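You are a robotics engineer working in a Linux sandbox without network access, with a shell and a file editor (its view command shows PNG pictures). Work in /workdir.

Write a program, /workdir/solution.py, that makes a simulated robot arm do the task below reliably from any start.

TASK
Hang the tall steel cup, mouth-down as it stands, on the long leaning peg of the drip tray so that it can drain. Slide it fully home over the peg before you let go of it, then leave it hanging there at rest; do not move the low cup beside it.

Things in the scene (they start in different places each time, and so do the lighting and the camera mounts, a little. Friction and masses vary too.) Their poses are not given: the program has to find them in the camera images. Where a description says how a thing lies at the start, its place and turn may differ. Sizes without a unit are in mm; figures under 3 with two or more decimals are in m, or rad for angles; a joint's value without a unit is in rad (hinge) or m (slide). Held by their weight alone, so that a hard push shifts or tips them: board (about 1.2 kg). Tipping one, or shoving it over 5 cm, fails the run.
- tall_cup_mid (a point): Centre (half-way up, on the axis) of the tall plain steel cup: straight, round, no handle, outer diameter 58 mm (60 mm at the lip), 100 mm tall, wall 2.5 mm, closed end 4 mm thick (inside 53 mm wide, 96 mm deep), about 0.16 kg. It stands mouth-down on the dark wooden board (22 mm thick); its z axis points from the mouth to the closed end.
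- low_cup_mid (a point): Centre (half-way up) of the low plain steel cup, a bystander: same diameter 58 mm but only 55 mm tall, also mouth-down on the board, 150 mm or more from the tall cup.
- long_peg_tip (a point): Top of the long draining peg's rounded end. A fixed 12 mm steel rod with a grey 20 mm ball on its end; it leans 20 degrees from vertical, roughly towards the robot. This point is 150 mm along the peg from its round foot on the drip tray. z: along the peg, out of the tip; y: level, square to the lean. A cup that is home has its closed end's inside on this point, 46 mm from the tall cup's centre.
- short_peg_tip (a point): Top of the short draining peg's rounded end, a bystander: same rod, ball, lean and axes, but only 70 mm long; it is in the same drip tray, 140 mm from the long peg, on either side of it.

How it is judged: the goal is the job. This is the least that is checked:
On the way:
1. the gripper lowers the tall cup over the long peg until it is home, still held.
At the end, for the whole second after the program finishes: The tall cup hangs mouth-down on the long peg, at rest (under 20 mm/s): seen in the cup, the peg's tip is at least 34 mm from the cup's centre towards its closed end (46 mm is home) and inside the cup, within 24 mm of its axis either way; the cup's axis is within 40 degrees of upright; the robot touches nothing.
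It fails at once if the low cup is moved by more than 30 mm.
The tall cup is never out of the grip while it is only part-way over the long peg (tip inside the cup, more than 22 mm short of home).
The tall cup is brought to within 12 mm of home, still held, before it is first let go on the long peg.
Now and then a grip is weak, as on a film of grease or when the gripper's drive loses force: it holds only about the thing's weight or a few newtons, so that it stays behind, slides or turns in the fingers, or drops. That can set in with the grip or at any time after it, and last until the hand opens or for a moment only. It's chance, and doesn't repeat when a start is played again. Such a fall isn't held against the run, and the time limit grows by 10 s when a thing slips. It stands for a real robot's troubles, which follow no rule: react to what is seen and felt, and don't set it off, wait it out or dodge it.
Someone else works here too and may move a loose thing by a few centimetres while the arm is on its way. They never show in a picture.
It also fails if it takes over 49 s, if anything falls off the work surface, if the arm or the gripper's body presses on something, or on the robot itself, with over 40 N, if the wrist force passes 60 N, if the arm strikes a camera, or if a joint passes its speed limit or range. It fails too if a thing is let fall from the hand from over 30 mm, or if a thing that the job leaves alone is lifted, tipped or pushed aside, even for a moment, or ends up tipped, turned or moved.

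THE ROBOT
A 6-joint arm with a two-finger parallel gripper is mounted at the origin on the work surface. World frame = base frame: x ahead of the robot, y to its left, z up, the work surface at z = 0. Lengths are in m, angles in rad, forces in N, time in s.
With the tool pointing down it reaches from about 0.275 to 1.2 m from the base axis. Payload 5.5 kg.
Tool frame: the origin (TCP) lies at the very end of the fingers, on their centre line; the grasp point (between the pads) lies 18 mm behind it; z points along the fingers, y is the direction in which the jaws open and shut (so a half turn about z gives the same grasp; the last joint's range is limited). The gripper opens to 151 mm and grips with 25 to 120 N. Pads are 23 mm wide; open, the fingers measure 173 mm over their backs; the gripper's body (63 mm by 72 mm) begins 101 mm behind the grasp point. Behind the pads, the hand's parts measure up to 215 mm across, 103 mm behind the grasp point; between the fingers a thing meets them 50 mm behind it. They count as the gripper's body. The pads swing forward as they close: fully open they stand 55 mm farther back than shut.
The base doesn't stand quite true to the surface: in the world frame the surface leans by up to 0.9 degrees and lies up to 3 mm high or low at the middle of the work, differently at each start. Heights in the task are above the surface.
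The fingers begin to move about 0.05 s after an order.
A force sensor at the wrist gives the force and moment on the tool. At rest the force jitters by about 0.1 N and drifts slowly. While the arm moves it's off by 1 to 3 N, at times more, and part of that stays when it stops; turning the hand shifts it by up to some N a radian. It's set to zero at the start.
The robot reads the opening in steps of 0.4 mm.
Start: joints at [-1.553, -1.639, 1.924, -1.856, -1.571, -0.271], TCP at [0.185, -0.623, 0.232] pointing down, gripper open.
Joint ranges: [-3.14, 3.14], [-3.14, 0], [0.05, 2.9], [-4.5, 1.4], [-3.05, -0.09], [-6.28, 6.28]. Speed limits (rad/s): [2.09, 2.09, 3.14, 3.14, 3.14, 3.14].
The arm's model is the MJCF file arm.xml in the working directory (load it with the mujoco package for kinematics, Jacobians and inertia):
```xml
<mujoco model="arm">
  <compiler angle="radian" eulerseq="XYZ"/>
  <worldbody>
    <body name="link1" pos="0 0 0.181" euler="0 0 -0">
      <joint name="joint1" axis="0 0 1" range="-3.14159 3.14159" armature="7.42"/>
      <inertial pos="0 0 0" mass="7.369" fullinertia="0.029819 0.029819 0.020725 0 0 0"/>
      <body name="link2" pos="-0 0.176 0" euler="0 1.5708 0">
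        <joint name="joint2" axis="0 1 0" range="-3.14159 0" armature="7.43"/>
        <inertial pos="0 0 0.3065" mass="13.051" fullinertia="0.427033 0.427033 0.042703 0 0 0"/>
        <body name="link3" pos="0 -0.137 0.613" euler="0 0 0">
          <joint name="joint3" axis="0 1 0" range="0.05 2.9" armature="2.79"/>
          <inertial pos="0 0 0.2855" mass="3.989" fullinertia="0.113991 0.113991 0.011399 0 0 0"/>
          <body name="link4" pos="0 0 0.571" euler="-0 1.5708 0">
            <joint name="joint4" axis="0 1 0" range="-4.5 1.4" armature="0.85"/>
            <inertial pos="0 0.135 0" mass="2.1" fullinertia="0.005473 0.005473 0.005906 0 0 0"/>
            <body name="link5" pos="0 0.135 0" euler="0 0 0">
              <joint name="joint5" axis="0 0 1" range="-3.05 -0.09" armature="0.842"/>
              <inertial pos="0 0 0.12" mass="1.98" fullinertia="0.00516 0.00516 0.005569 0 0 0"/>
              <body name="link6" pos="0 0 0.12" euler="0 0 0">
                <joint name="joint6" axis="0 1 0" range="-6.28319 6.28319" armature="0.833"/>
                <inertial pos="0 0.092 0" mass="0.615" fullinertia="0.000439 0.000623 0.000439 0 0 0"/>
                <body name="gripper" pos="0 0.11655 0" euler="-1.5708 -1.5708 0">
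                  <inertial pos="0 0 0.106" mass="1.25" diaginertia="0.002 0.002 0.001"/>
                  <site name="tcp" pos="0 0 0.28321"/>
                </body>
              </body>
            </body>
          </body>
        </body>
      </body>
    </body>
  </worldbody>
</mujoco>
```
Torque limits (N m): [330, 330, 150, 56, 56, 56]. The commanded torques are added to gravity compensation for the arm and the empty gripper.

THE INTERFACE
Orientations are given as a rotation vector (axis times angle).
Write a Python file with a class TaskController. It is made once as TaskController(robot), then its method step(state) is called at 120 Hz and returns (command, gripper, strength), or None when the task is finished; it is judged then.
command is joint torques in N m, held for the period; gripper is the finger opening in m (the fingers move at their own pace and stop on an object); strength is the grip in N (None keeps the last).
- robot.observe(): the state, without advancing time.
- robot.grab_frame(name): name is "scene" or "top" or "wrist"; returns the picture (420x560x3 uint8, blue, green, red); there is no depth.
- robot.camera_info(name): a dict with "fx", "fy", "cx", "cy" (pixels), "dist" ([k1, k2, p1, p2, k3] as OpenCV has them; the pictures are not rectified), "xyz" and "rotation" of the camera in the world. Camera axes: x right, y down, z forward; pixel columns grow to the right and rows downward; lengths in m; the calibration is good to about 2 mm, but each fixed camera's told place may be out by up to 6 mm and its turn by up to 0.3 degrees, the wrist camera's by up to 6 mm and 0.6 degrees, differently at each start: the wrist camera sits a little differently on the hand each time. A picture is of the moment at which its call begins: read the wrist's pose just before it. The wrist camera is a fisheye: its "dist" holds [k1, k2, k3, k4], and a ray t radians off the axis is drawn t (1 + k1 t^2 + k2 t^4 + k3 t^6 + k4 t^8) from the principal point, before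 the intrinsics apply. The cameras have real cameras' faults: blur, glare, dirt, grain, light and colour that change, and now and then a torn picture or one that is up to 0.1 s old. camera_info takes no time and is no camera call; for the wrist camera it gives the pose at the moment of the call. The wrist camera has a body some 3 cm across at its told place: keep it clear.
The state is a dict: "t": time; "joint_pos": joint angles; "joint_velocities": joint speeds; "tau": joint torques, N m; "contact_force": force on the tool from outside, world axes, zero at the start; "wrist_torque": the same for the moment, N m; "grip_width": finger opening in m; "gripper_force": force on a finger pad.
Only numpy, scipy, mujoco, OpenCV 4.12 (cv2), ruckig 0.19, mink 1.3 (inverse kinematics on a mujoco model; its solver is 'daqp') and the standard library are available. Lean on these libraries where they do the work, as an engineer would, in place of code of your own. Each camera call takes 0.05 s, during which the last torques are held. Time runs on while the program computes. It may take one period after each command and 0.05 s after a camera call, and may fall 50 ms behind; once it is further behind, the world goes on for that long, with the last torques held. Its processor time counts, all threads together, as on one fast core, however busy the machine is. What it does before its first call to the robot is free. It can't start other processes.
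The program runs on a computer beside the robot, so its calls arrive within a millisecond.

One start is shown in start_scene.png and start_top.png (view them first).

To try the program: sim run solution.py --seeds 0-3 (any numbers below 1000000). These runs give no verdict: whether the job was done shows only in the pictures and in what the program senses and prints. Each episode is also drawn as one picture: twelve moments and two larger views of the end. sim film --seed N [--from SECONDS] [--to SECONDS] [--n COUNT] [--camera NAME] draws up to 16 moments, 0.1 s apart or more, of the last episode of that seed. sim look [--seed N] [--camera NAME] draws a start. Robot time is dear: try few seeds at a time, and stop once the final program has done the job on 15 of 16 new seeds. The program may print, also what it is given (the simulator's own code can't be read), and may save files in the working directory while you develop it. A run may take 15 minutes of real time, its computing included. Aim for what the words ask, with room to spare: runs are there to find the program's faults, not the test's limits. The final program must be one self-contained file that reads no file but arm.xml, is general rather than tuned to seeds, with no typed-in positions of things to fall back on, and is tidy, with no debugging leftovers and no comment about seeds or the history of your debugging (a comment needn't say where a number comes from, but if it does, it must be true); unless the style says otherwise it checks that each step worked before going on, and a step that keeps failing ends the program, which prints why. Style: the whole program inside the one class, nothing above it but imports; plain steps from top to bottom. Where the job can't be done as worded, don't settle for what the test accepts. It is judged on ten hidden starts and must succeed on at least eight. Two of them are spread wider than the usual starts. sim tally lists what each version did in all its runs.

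```bash
cd /workdir; ls -la; cat arm.xml | head -5; sim --help; nproc
```

View /workdir/start_scene.png

View /workdir/start_top.png

```text
total 556
drwxr-xr-x  3 agent agent   4096 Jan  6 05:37 .
drwxr-xr-x 23 root  root    4096 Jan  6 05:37 ..
-rw-r--r--  1 agent agent   1917 Jan  1  1970 arm.xml
drwxr-xr-x  2 agent agent   4096 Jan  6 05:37 pics
-rw-r--r--  1 agent agent 274372 Jan  1  1970 start_scene.png
-rw-r--r--  1 agent agent 276430 Jan  1  1970 start_top.png
<mujoco model="arm">
  <compiler angle="radian" eulerseq="XYZ"/>
  <worldbody>
    <body name="link1" pos="0 0 0.181" euler="0 0 -0">
      <joint name="joint1" axis="0 0 1" range="-3.14159 3.14159" armature="7.42"/>
usage: sim [-h] {run,look,film,tally} ...

positional arguments:
  {run,look,film,tally}

options:
  -h, --help            show this help message and exit
4
```

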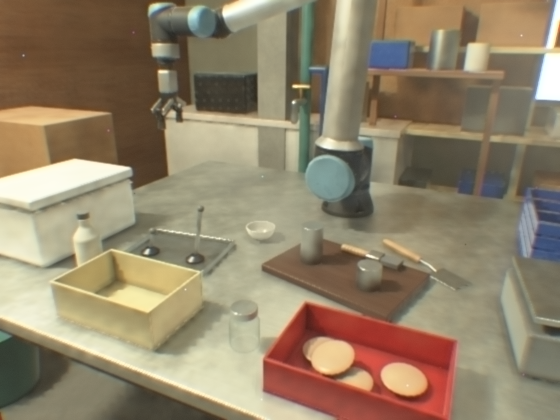

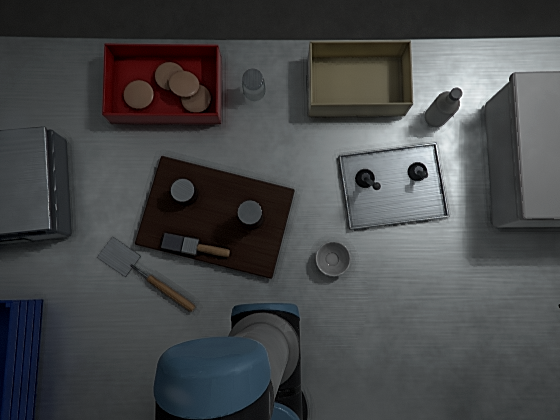

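```bash
cd /workdir; sim run --help; sim look --help; sim film --help; sim tally; for s in 1 2; do sim look --seed $s; done; ls pics; python -c "import matplotlib" 
```

```text
usage: sim run [-h] [--seeds SEEDS] [--film] program

positional arguments:
  program

options:
  -h, --help     show this help message and exit
  --seeds SEEDS
  --film
usage: sim look [-h] [--seed SEED] [--camera CAMERA]

options:
  -h, --help       show this help message and exit
  --seed SEED
  --camera CAMERA
usage: sim film [-h] [--seed SEED] [--from START] [--to STOP] [--n N]
                [--camera CAMERA]

options:
  -h, --help       show this help message and exit
  --seed SEED
  --from START
  --to STOP
  --n N
  --camera CAMERA
no runs yet
picture: /workdir/pics/look_1.png
picture: /workdir/pics/look_2.png
look_1.png
look_2.png
Traceback (most recent call last):
  File "<string>", line 1, in <module>
    import matplotlib
ModuleNotFoundError: No module named 'matplotlib'
```

View /workdir/pics/look_1.png

View /workdir/pics/look_2.png

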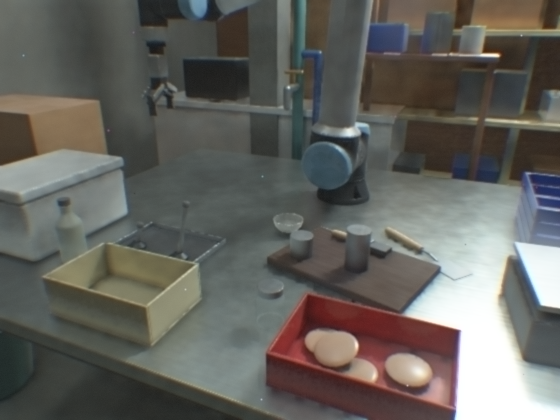

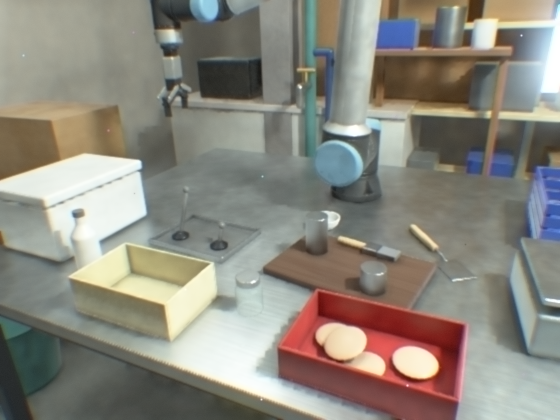

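```bash
cd /workdir; mkdir -p dev data; cat > dev/probe0.py <<'E'
import numpy as np, cv2, pickle, time, glob
class TaskController:
    def __init__(s, robot):
        s.r=robot
    def step(s,st):
        d={'st':st}
        for n in ('top','scene','wrist'):
            d[n]=(s.r.camera_info(n),[s.r.grab_frame(n) for _ in range(3 if n!='wrist' else 1)])
        pickle.dump(d,open('data/p0_%d.pkl'%(time.time()*1000),'wb'))
        print(st); print({n:d[n][0] for n in ('top','scene','wrist')})
        return None
E
time sim run dev/probe0.py --seeds 0-1; ls data
```

```text
seed 0: ran (1.65 s)
  peaks (forces smoothed over 0.04 s; joint_speed as a share of its limit): {'wrist_N': 0.5, 'joint_speed': 0.0}
  printed:
    {'t': 0.0, 'joint_pos': array([-1.55299982, -1.6383391 ,  1.92516196, -1.85598886, -1.57079999,
           -0.2710058 ]), 'joint_velocities': array([ 1.33543586e-03, -7.71943077e-04, -2.69844353e-03, -1.12000799e-03,
           -2.22255366e-03, -8.82612555e-05]), 'tau': array([-2.64128597e-01, -3.97986550e+01, -4.73044819e+01, -4.55120257e+00,
            1.72202798e-04,  1.63366375e-03]), 'contact_force': array([0., 0., 0.]), 'wrist_torque': array([-4.32450013e-05, -6.08470984e-04,  3.68070426e-04]), 'gripper_force': 0.0, 'grip_width': 0.150875}
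    {'top': {'fx': 525.4375, 'fy': 525.4375, 'cx': 290.52500000000003, 'cy': 213.35, 'dist': array([0.0734, 0.    , 0.    , 0.    , 0.    ]), 'xyz': array([ 0.29088427, -0.06845835,  1.3694533 ]), 'rotation': array([-2.1270987 ,  2.14388297, -0.16392759])}, 'scene': {'fx': 427.11666666666673, 'fy': 427.11666666666673, 'cx': 282.06666666666666, 'cy': 207.86666666666667, 'dist': array([0.0044, 0.    , 0.    , 0.    , 0.    ]), 'xyz': array([1.41713416, 0.3780996 , 0.58707271]), 'rotation': array([-1.19152008, -1.87924345,  1.20854149])}, 'wrist': {'fx': 261.42549999999994, 'fy': 261.541, 'cx': 275.839, 'cy': 218.4985, 'dist': array([-0.0191 , -0.01028,  0.00815, -0.00302]), 'xyz': array([ 0.19547728, -0.71593445,  0.45392828]), 'rotation': array([ 0.43853794, -3.01492266, -0.53273347])}}
seed 1: ran (1.65 s)
  peaks (forces smoothed over 0.04 s; joint_speed as a share of its limit): {'wrist_N': 0.49, 'joint_speed': 0.0}
  printed:
    {'t': 0.0, 'joint_pos': array([-1.5530044 , -1.63832985,  1.92515539, -1.85599366, -1.57080174,
           -0.27099871]), 'joint_velocities': array([-0.00050336,  0.00052339, -0.00230065, -0.00012324,  0.00289185,
            0.00223003]), 'tau': array([ 5.43089374e-01, -4.05474853e+01, -4.71600235e+01, -4.52286232e+00,
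            4.32866773e-02,  3.87461277e-03]), 'contact_force': array([0., 0., 0.]), 'wrist_torque': array([0.00705252, 0.00470141, 0.00265747]), 'gripper_force': 0.0, 'grip_width': 0.150875}
    {'top': {'fx': 525.4375, 'fy': 525.4375, 'cx': 290.52500000000003, 'cy': 213.35, 'dist': array([0.0734, 0.    , 0.    , 0.    , 0.    ]), 'xyz': array([ 0.29028322, -0.04530978,  1.39025828]), 'rotation': array([-2.11808899,  2.161374  , -0.16436119])}, 'scene': {'fx': 427.11666666666673, 'fy': 427.11666666666673, 'cx': 282.06666666666666, 'cy': 207.86666666666667, 'dist': array([0.0044, 0.    , 0.    , 0.    , 0.    ]), 'xyz': array([1.42642732, 0.36201345, 0.53051595]), 'rotation': array([-1.19657358, -1.82712522,  1.22526146])}, 'wrist': {'fx': 261.42549999999994, 'fy': 261.541, 'cx': 275.839, 'cy': 218.4985, 'dist': array([-0.0191 , -0.01028,  0.00815, -0.00302]), 'xyz': array([ 0.19547365, -0.71593847,  0.45392212]), 'rotation': array([ 0.43852733, -3.01492286, -0.53273607])}}
2 run
p0_1799213888697.pkl
p0_1799213889355.pkl

real	0m3.503s
user	0m0.024s
sys	0m0.004s
```

```bash
cd /workdir; sim run dev/probe0.py --seeds 2-11 | grep -c ran; cat > dev/v0.py <<'E'
import pickle,glob,cv2,numpy as np,mujoco
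from scipy.spatial.transform import Rotation as Ro
fs=sorted(glob.glob('data/p0_*'))
D=[pickle.load(open(f,'rb')) for f in fs]
t=[d['top'][1][0] for d in D]
cv2.imwrite('pics/a.png',np.vstack([np.hstack([x[:340] for x in t[i:i+3]]) for i in range(0,12,3)]))
t=[d['scene'][1][0] for d in D]
cv2.imwrite('pics/c.png',np.vstack([np.hstack([x[120:380] for x in t[i:i+3]]) for i in range(0,12,3)]))
cv2.imwrite('pics/b.png',np.hstack([d['wrist'][1][0] for d in D[:2]]))
m=mujoco.MjModel.from_xml_path('arm.xml');d=mujoco.MjData(m)
d.qpos[:]=D[0]['st']['joint_pos'];mujoco.mj_forward(m,d)
R=d.site_xmat[0].reshape(3,3);p=d.site_xpos[0];c=D[0]['wrist'][0]
print(p,R,R.T@(c['xyz']-p),R.T@Ro.from_rotvec(c['rotation']).as_matrix(),sep='\n')
E
python dev/v0.py
```

View /workdir/pics/a.png

View /workdir/pics/b.png

View /workdir/pics/c.png

```text
10
[ 0.1851003  -0.62245957  0.23110409]
[[ 2.84796649e-01 -9.58587955e-01 -3.80350873e-05]
 [-9.58586658e-01 -2.84796329e-01  1.63415061e-03]
 [-1.57730934e-03 -4.28940690e-04 -9.99998664e-01]]
[ 0.09221047  0.0165831  -0.22297089]
[[-1.51219132e-04 -9.40051166e-01 -3.41033403e-01]
 [ 9.99999570e-01  1.70005158e-04 -9.12029762e-04]
 [ 9.15332079e-04 -3.41033394e-01  9.40050736e-01]]
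```

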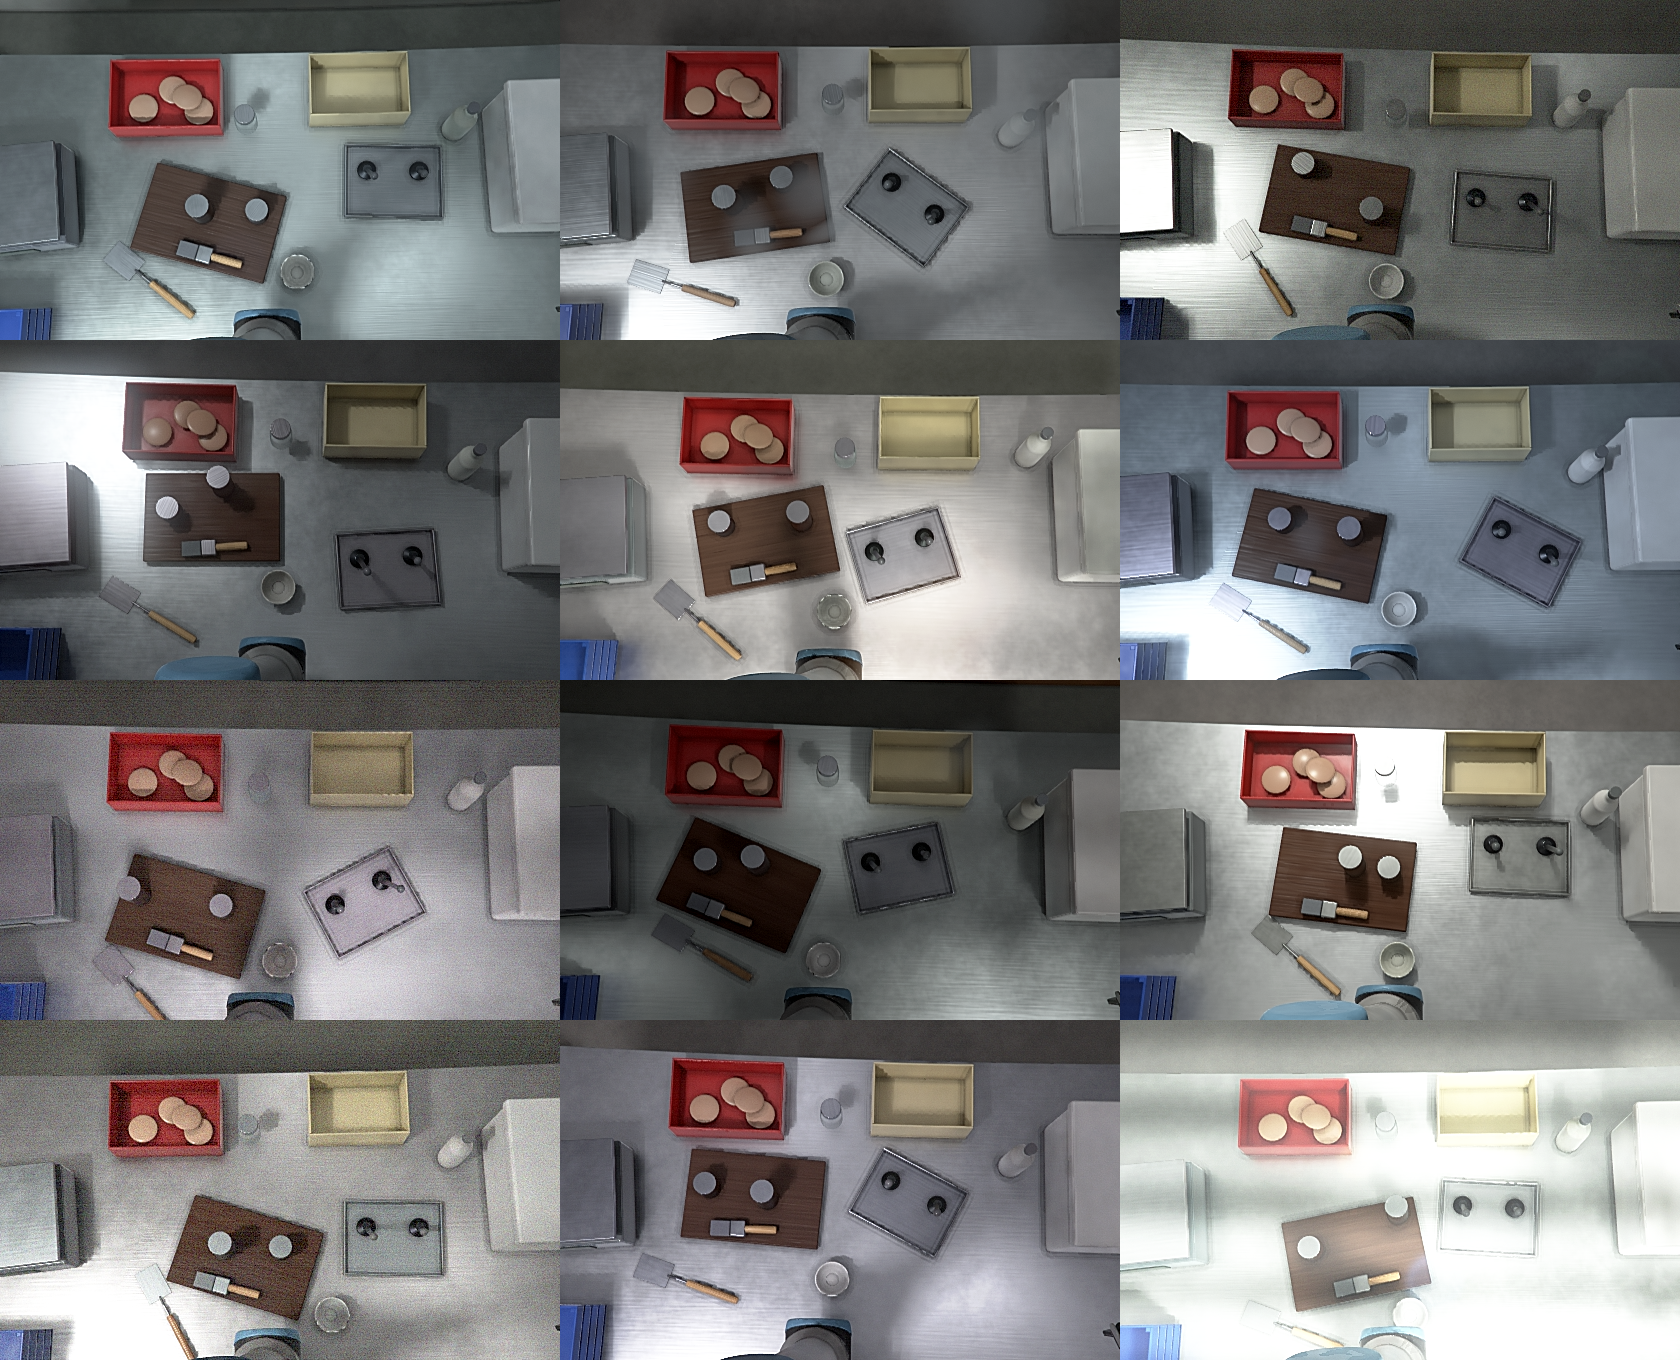

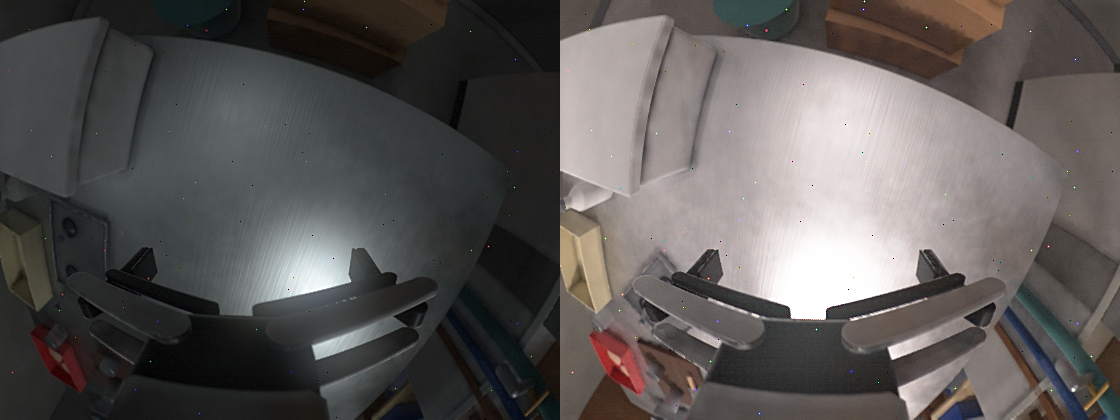

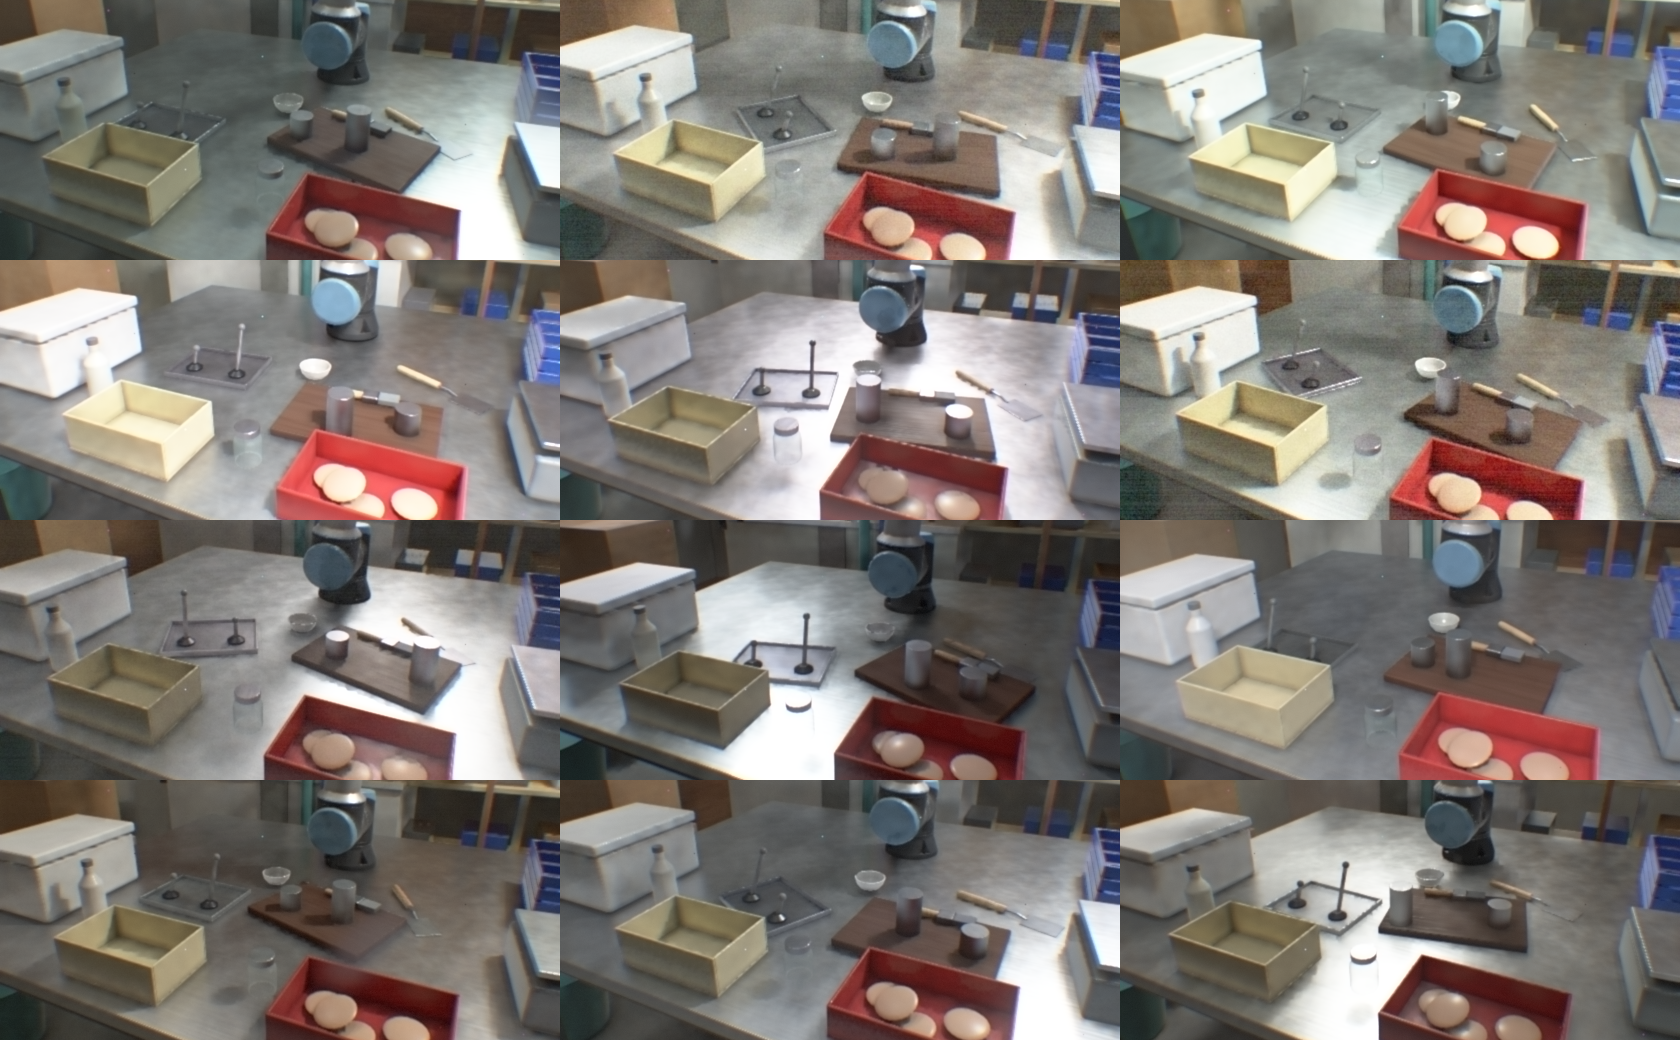

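```bash
cd /workdir; cat > dev/v1.py <<'E'
import pickle,glob,cv2,numpy as np,time
from scipy.spatial.transform import Rotation as Ro
D=[pickle.load(open(f,'rb')) for f in sorted(glob.glob('data/p0_*'))]
def proj(c,P):
    q=(P-c['xyz'])@Ro.from_rotvec(c['rotation']).as_matrix()
    x=q[...,:2]/q[...,2:];r2=(x*x).sum(-1,keepdims=True)
    x=x*(1+c['dist'][0]*r2)
    return x*[c['fx'],c['fy']]+[c['cx'],c['cy']]
def ortho(c,img,z,x0,x1,y0,y1,s):
    X,Y=np.meshgrid(np.arange(x1,x0,-s),np.arange(y1,y0,-s),indexing='ij')
    uv=proj(c,np.stack([X,Y,0*X+z],-1)).astype(np.float32)
    return cv2.remap(img,uv,None,cv2.INTER_CUBIC)
t=[]
for d in D:
    im=np.median(d['top'][1],0).astype(np.uint8)
    o=ortho(d['top'][0],im,0.01,0.35,0.85,-0.55,0.4,0.0015)
    o=(255*(o/255.)**.7).astype(np.uint8)
    t.append(o)
cv2.imwrite('pics/a.png',np.vstack([np.hstack(t[i:i+3]) for i in range(0,12,3)]))
E
python dev/v1.py
```

View /workdir/pics/a.png

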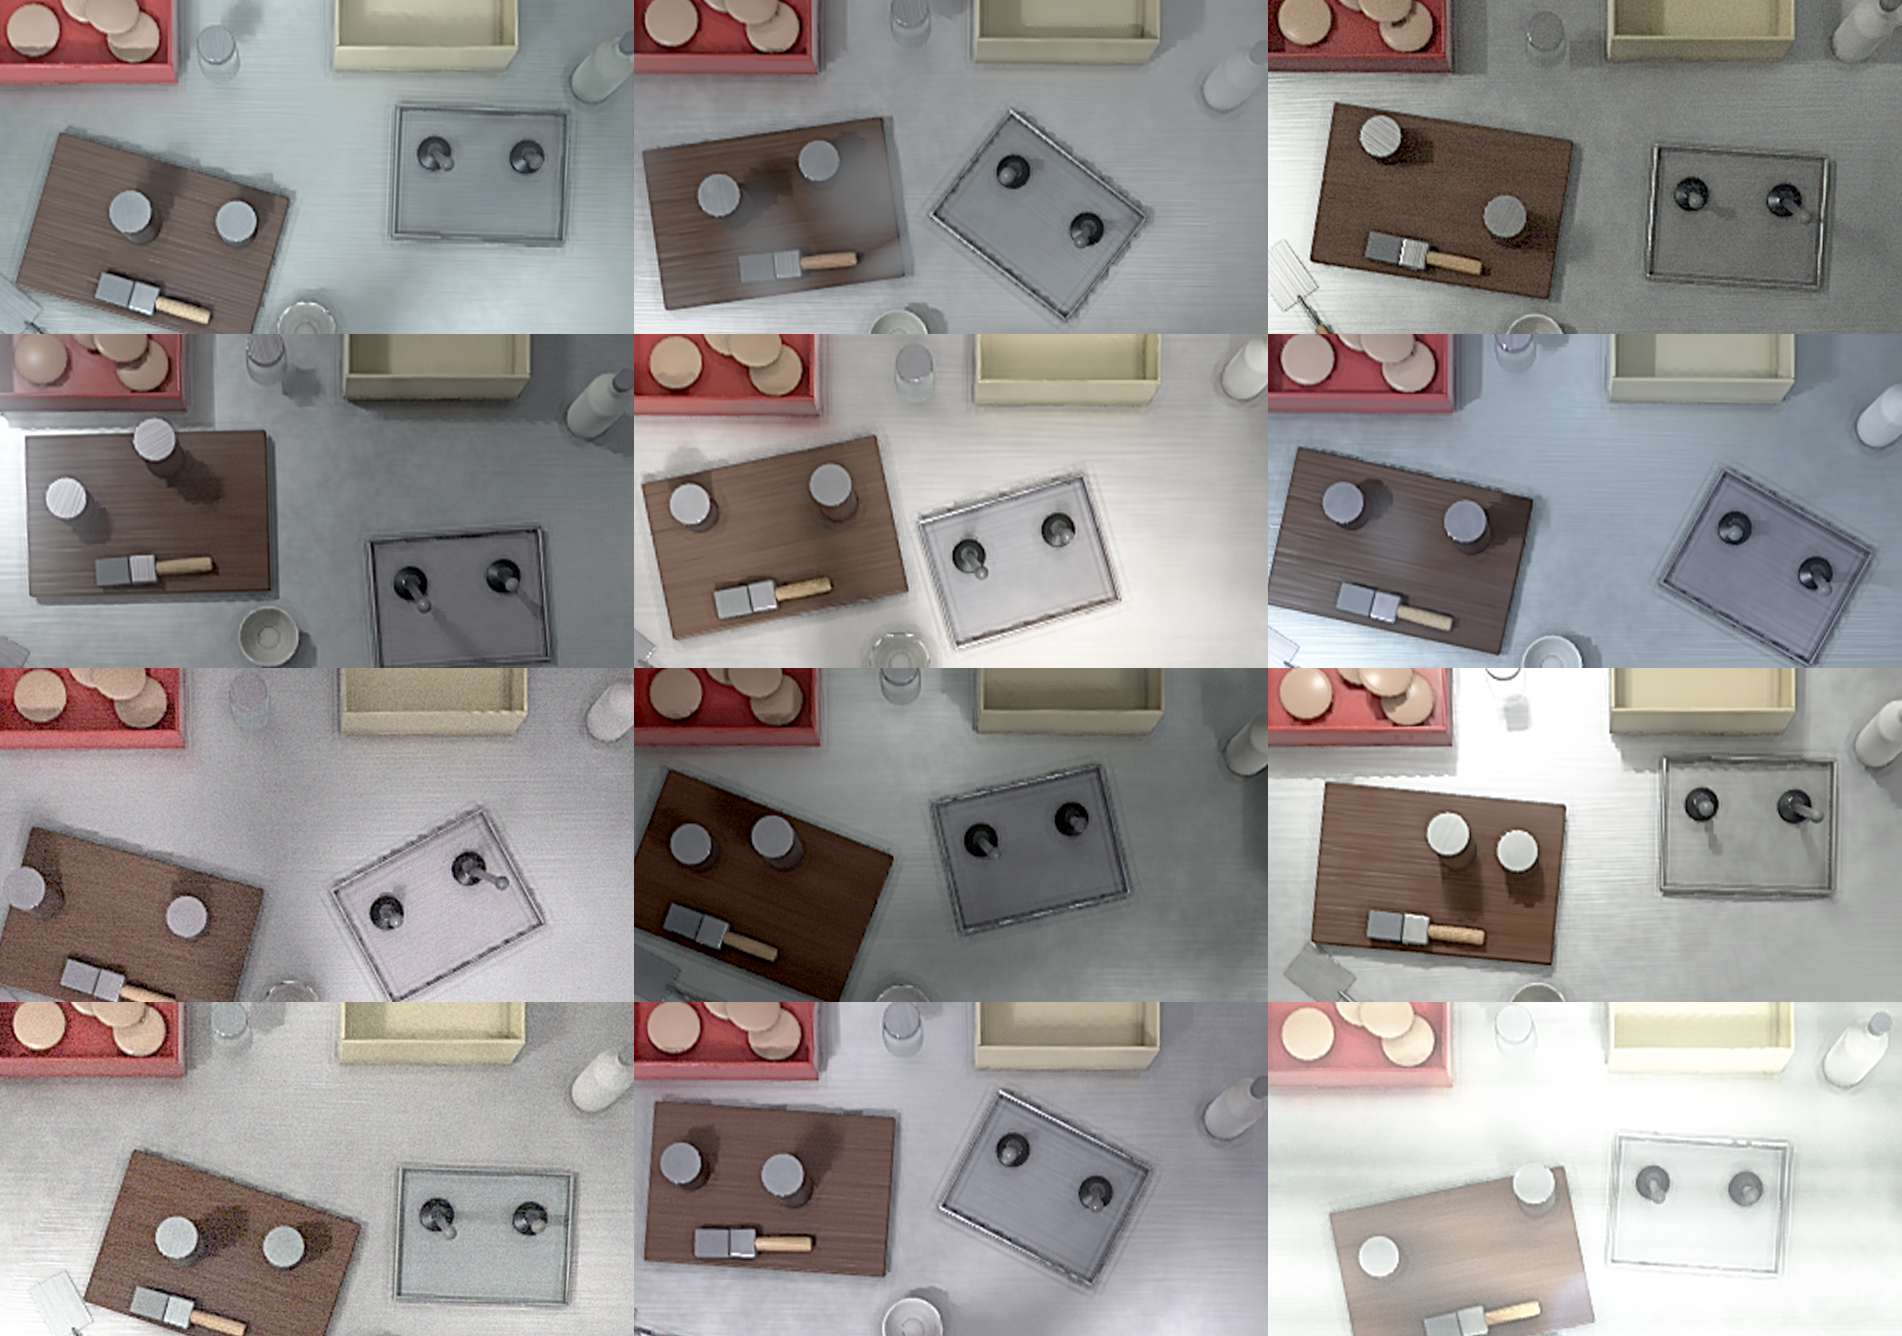

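```bash
cd /workdir; cat > dev/v2.py <<'E'
exec(open('dev/v1.py').read().split('t=[]')[0])
S=0.002
def ringmap(o,r):
    g=cv2.GaussianBlur(np.log(o.astype(np.float32).mean(2)+10),(0,0),1.0)
    gx,gy=cv2.Sobel(g,-1,1,0)/8,cv2.Sobel(g,-1,0,1)/8
    n=np.hypot(gx,gy)+0.02
    k=int(r+4);y,x=np.mgrid[-k:k+1,-k:k+1];d=np.hypot(x,y)+1e-9
    w=np.exp(-.5*((d-r)/0.8)**2);w/=w.sum()
    return cv2.filter2D(gx/n,-1,w*x/d)+cv2.filter2D(gy/n,-1,w*y/d)
def peaks(m,n):
    i,j=np.nonzero((m==cv2.dilate(m,np.ones((15,15))))&(m>0.1));o=np.argsort(-m[i,j])[:n]
    return [(i[k],j[k],m[i[k],j[k]]) for k in o]
for d in D:
    t0=time.time()
    im=np.median(d['top'][1],0).astype(np.uint8)
    o=ortho(d['top'][0],im,0.01,0.2,1.0,-0.7,0.7,S)
    print('feet',' '.join('(%.3f %.3f) %.2f'%(1-i*S,.7-j*S,v) for i,j,v in peaks(ringmap(o,.025/S),4)))
    o=ortho(d['top'][0],im,0.1,0.2,1.0,-0.7,0.7,S)
    print('  cups',' '.join('(%.3f %.3f) %.2f'%(1-i*S,.7-j*S,v) for i,j,v in peaks(-ringmap(o,.029/S),5)),time.time()-t0)
E
python dev/v2.py
```

```text
feet (0.614 -0.390) 0.75 (0.620 -0.248) 0.70 (0.824 0.032) 0.51 (0.584 0.152) 0.51
  cups (0.518 0.190) 0.90 (0.504 0.040) 0.88 (0.776 0.318) 0.56 (0.368 0.284) 0.50 (0.702 -0.462) 0.48 0.1360330581665039
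feet (0.592 -0.168) 0.87 (0.506 -0.278) 0.78 (0.590 0.174) 0.58 (0.916 0.410) 0.57
  cups (0.540 0.252) 0.91 (0.588 0.112) 0.85 (0.344 -0.014) 0.52 (0.690 -0.458) 0.51 (0.854 0.340) 0.46 0.11027264595031738
feet (0.558 -0.234) 0.81 (0.550 -0.372) 0.75 (0.248 -0.048) 0.65 (0.936 0.416) 0.57
  cups (0.622 0.214) 0.92 (0.510 0.040) 0.91 (0.860 0.324) 0.52 (0.326 -0.018) 0.51 (0.790 0.330) 0.51 0.10773277282714844
feet (0.476 -0.214) 0.85 (0.488 -0.354) 0.64 (0.240 -0.054) 0.64 (0.932 0.160) 0.58
  cups (0.666 0.154) 0.89 (0.582 0.278) 0.87 (0.774 0.308) 0.57 (0.898 0.086) 0.52 (0.754 0.244) 0.50 0.1069498062133789
feet (0.556 -0.236) 0.86 (0.516 -0.102) 0.86 (0.780 0.408) 0.58 (0.236 -0.046) 0.54
  cups (0.602 0.096) 0.91 (0.576 0.292) 0.89 (0.782 0.310) 0.56 (0.774 -0.510) 0.54 (0.656 0.252) 0.52 0.0976865291595459
feet (0.558 -0.298) 0.85 (0.492 -0.418) 0.76 (0.860 -0.032) 0.55 (0.928 0.408) 0.52
  cups (0.550 0.094) 0.90 (0.578 0.266) 0.89 (0.686 -0.486) 0.63 (0.714 -0.518) 0.61 (0.350 -0.042) 0.50 0.09870362281799316
feet (0.482 -0.180) 0.86 (0.548 -0.302) 0.84 (0.926 0.160) 0.59 (0.230 -0.050) 0.54
  cups (0.468 0.108) 0.90 (0.786 0.312) 0.55 (0.746 -0.486) 0.52 (0.506 0.334) 0.51 (0.770 0.164) 0.48 0.10029363632202148
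feet (0.592 -0.120) 0.91 (0.622 -0.256) 0.90 (0.926 0.154) 0.62 (0.904 0.154) 0.61
  cups (0.580 0.178) 0.94 (0.568 0.292) 0.93 (0.780 0.304) 0.58 (0.768 0.178) 0.53 (0.806 0.194) 0.53 0.09792876243591309
feet (0.646 -0.250) 0.93 (0.642 -0.388) 0.82 (0.238 -0.050) 0.58 (0.902 -0.348) 0.56
  cups (0.580 0.118) 0.93 (0.556 0.020) 0.91 (0.752 0.250) 0.61 (0.770 0.312) 0.56 (0.804 0.200) 0.52 0.1019449234008789
feet (0.530 -0.254) 0.82 (0.524 -0.394) 0.76 (0.498 -0.074) 0.60 (0.936 0.162) 0.53
  cups (0.484 0.124) 0.92 (0.472 -0.026) 0.91 (0.692 -0.460) 0.63 (0.720 -0.490) 0.50 (0.260 0.614) 0.46 0.10329580307006836
feet (0.628 -0.166) 0.85 (0.562 -0.292) 0.76 (0.782 0.410) 0.55 (0.906 0.412) 0.54
  cups (0.574 0.162) 0.92 (0.590 0.306) 0.90 (0.656 -0.462) 0.57 (0.780 0.306) 0.55 (0.782 0.324) 0.50 0.10213875770568848
feet (0.570 -0.316) 0.82 (0.580 -0.176) 0.79 (0.352 0.046) 0.46 (0.384 -0.066) 0.45
  cups (0.456 0.216) 0.85 (0.558 -0.002) 0.72 (0.794 0.198) 0.46 (0.726 -0.440) 0.45 (0.296 0.634) 0.44 0.09264421463012695
```

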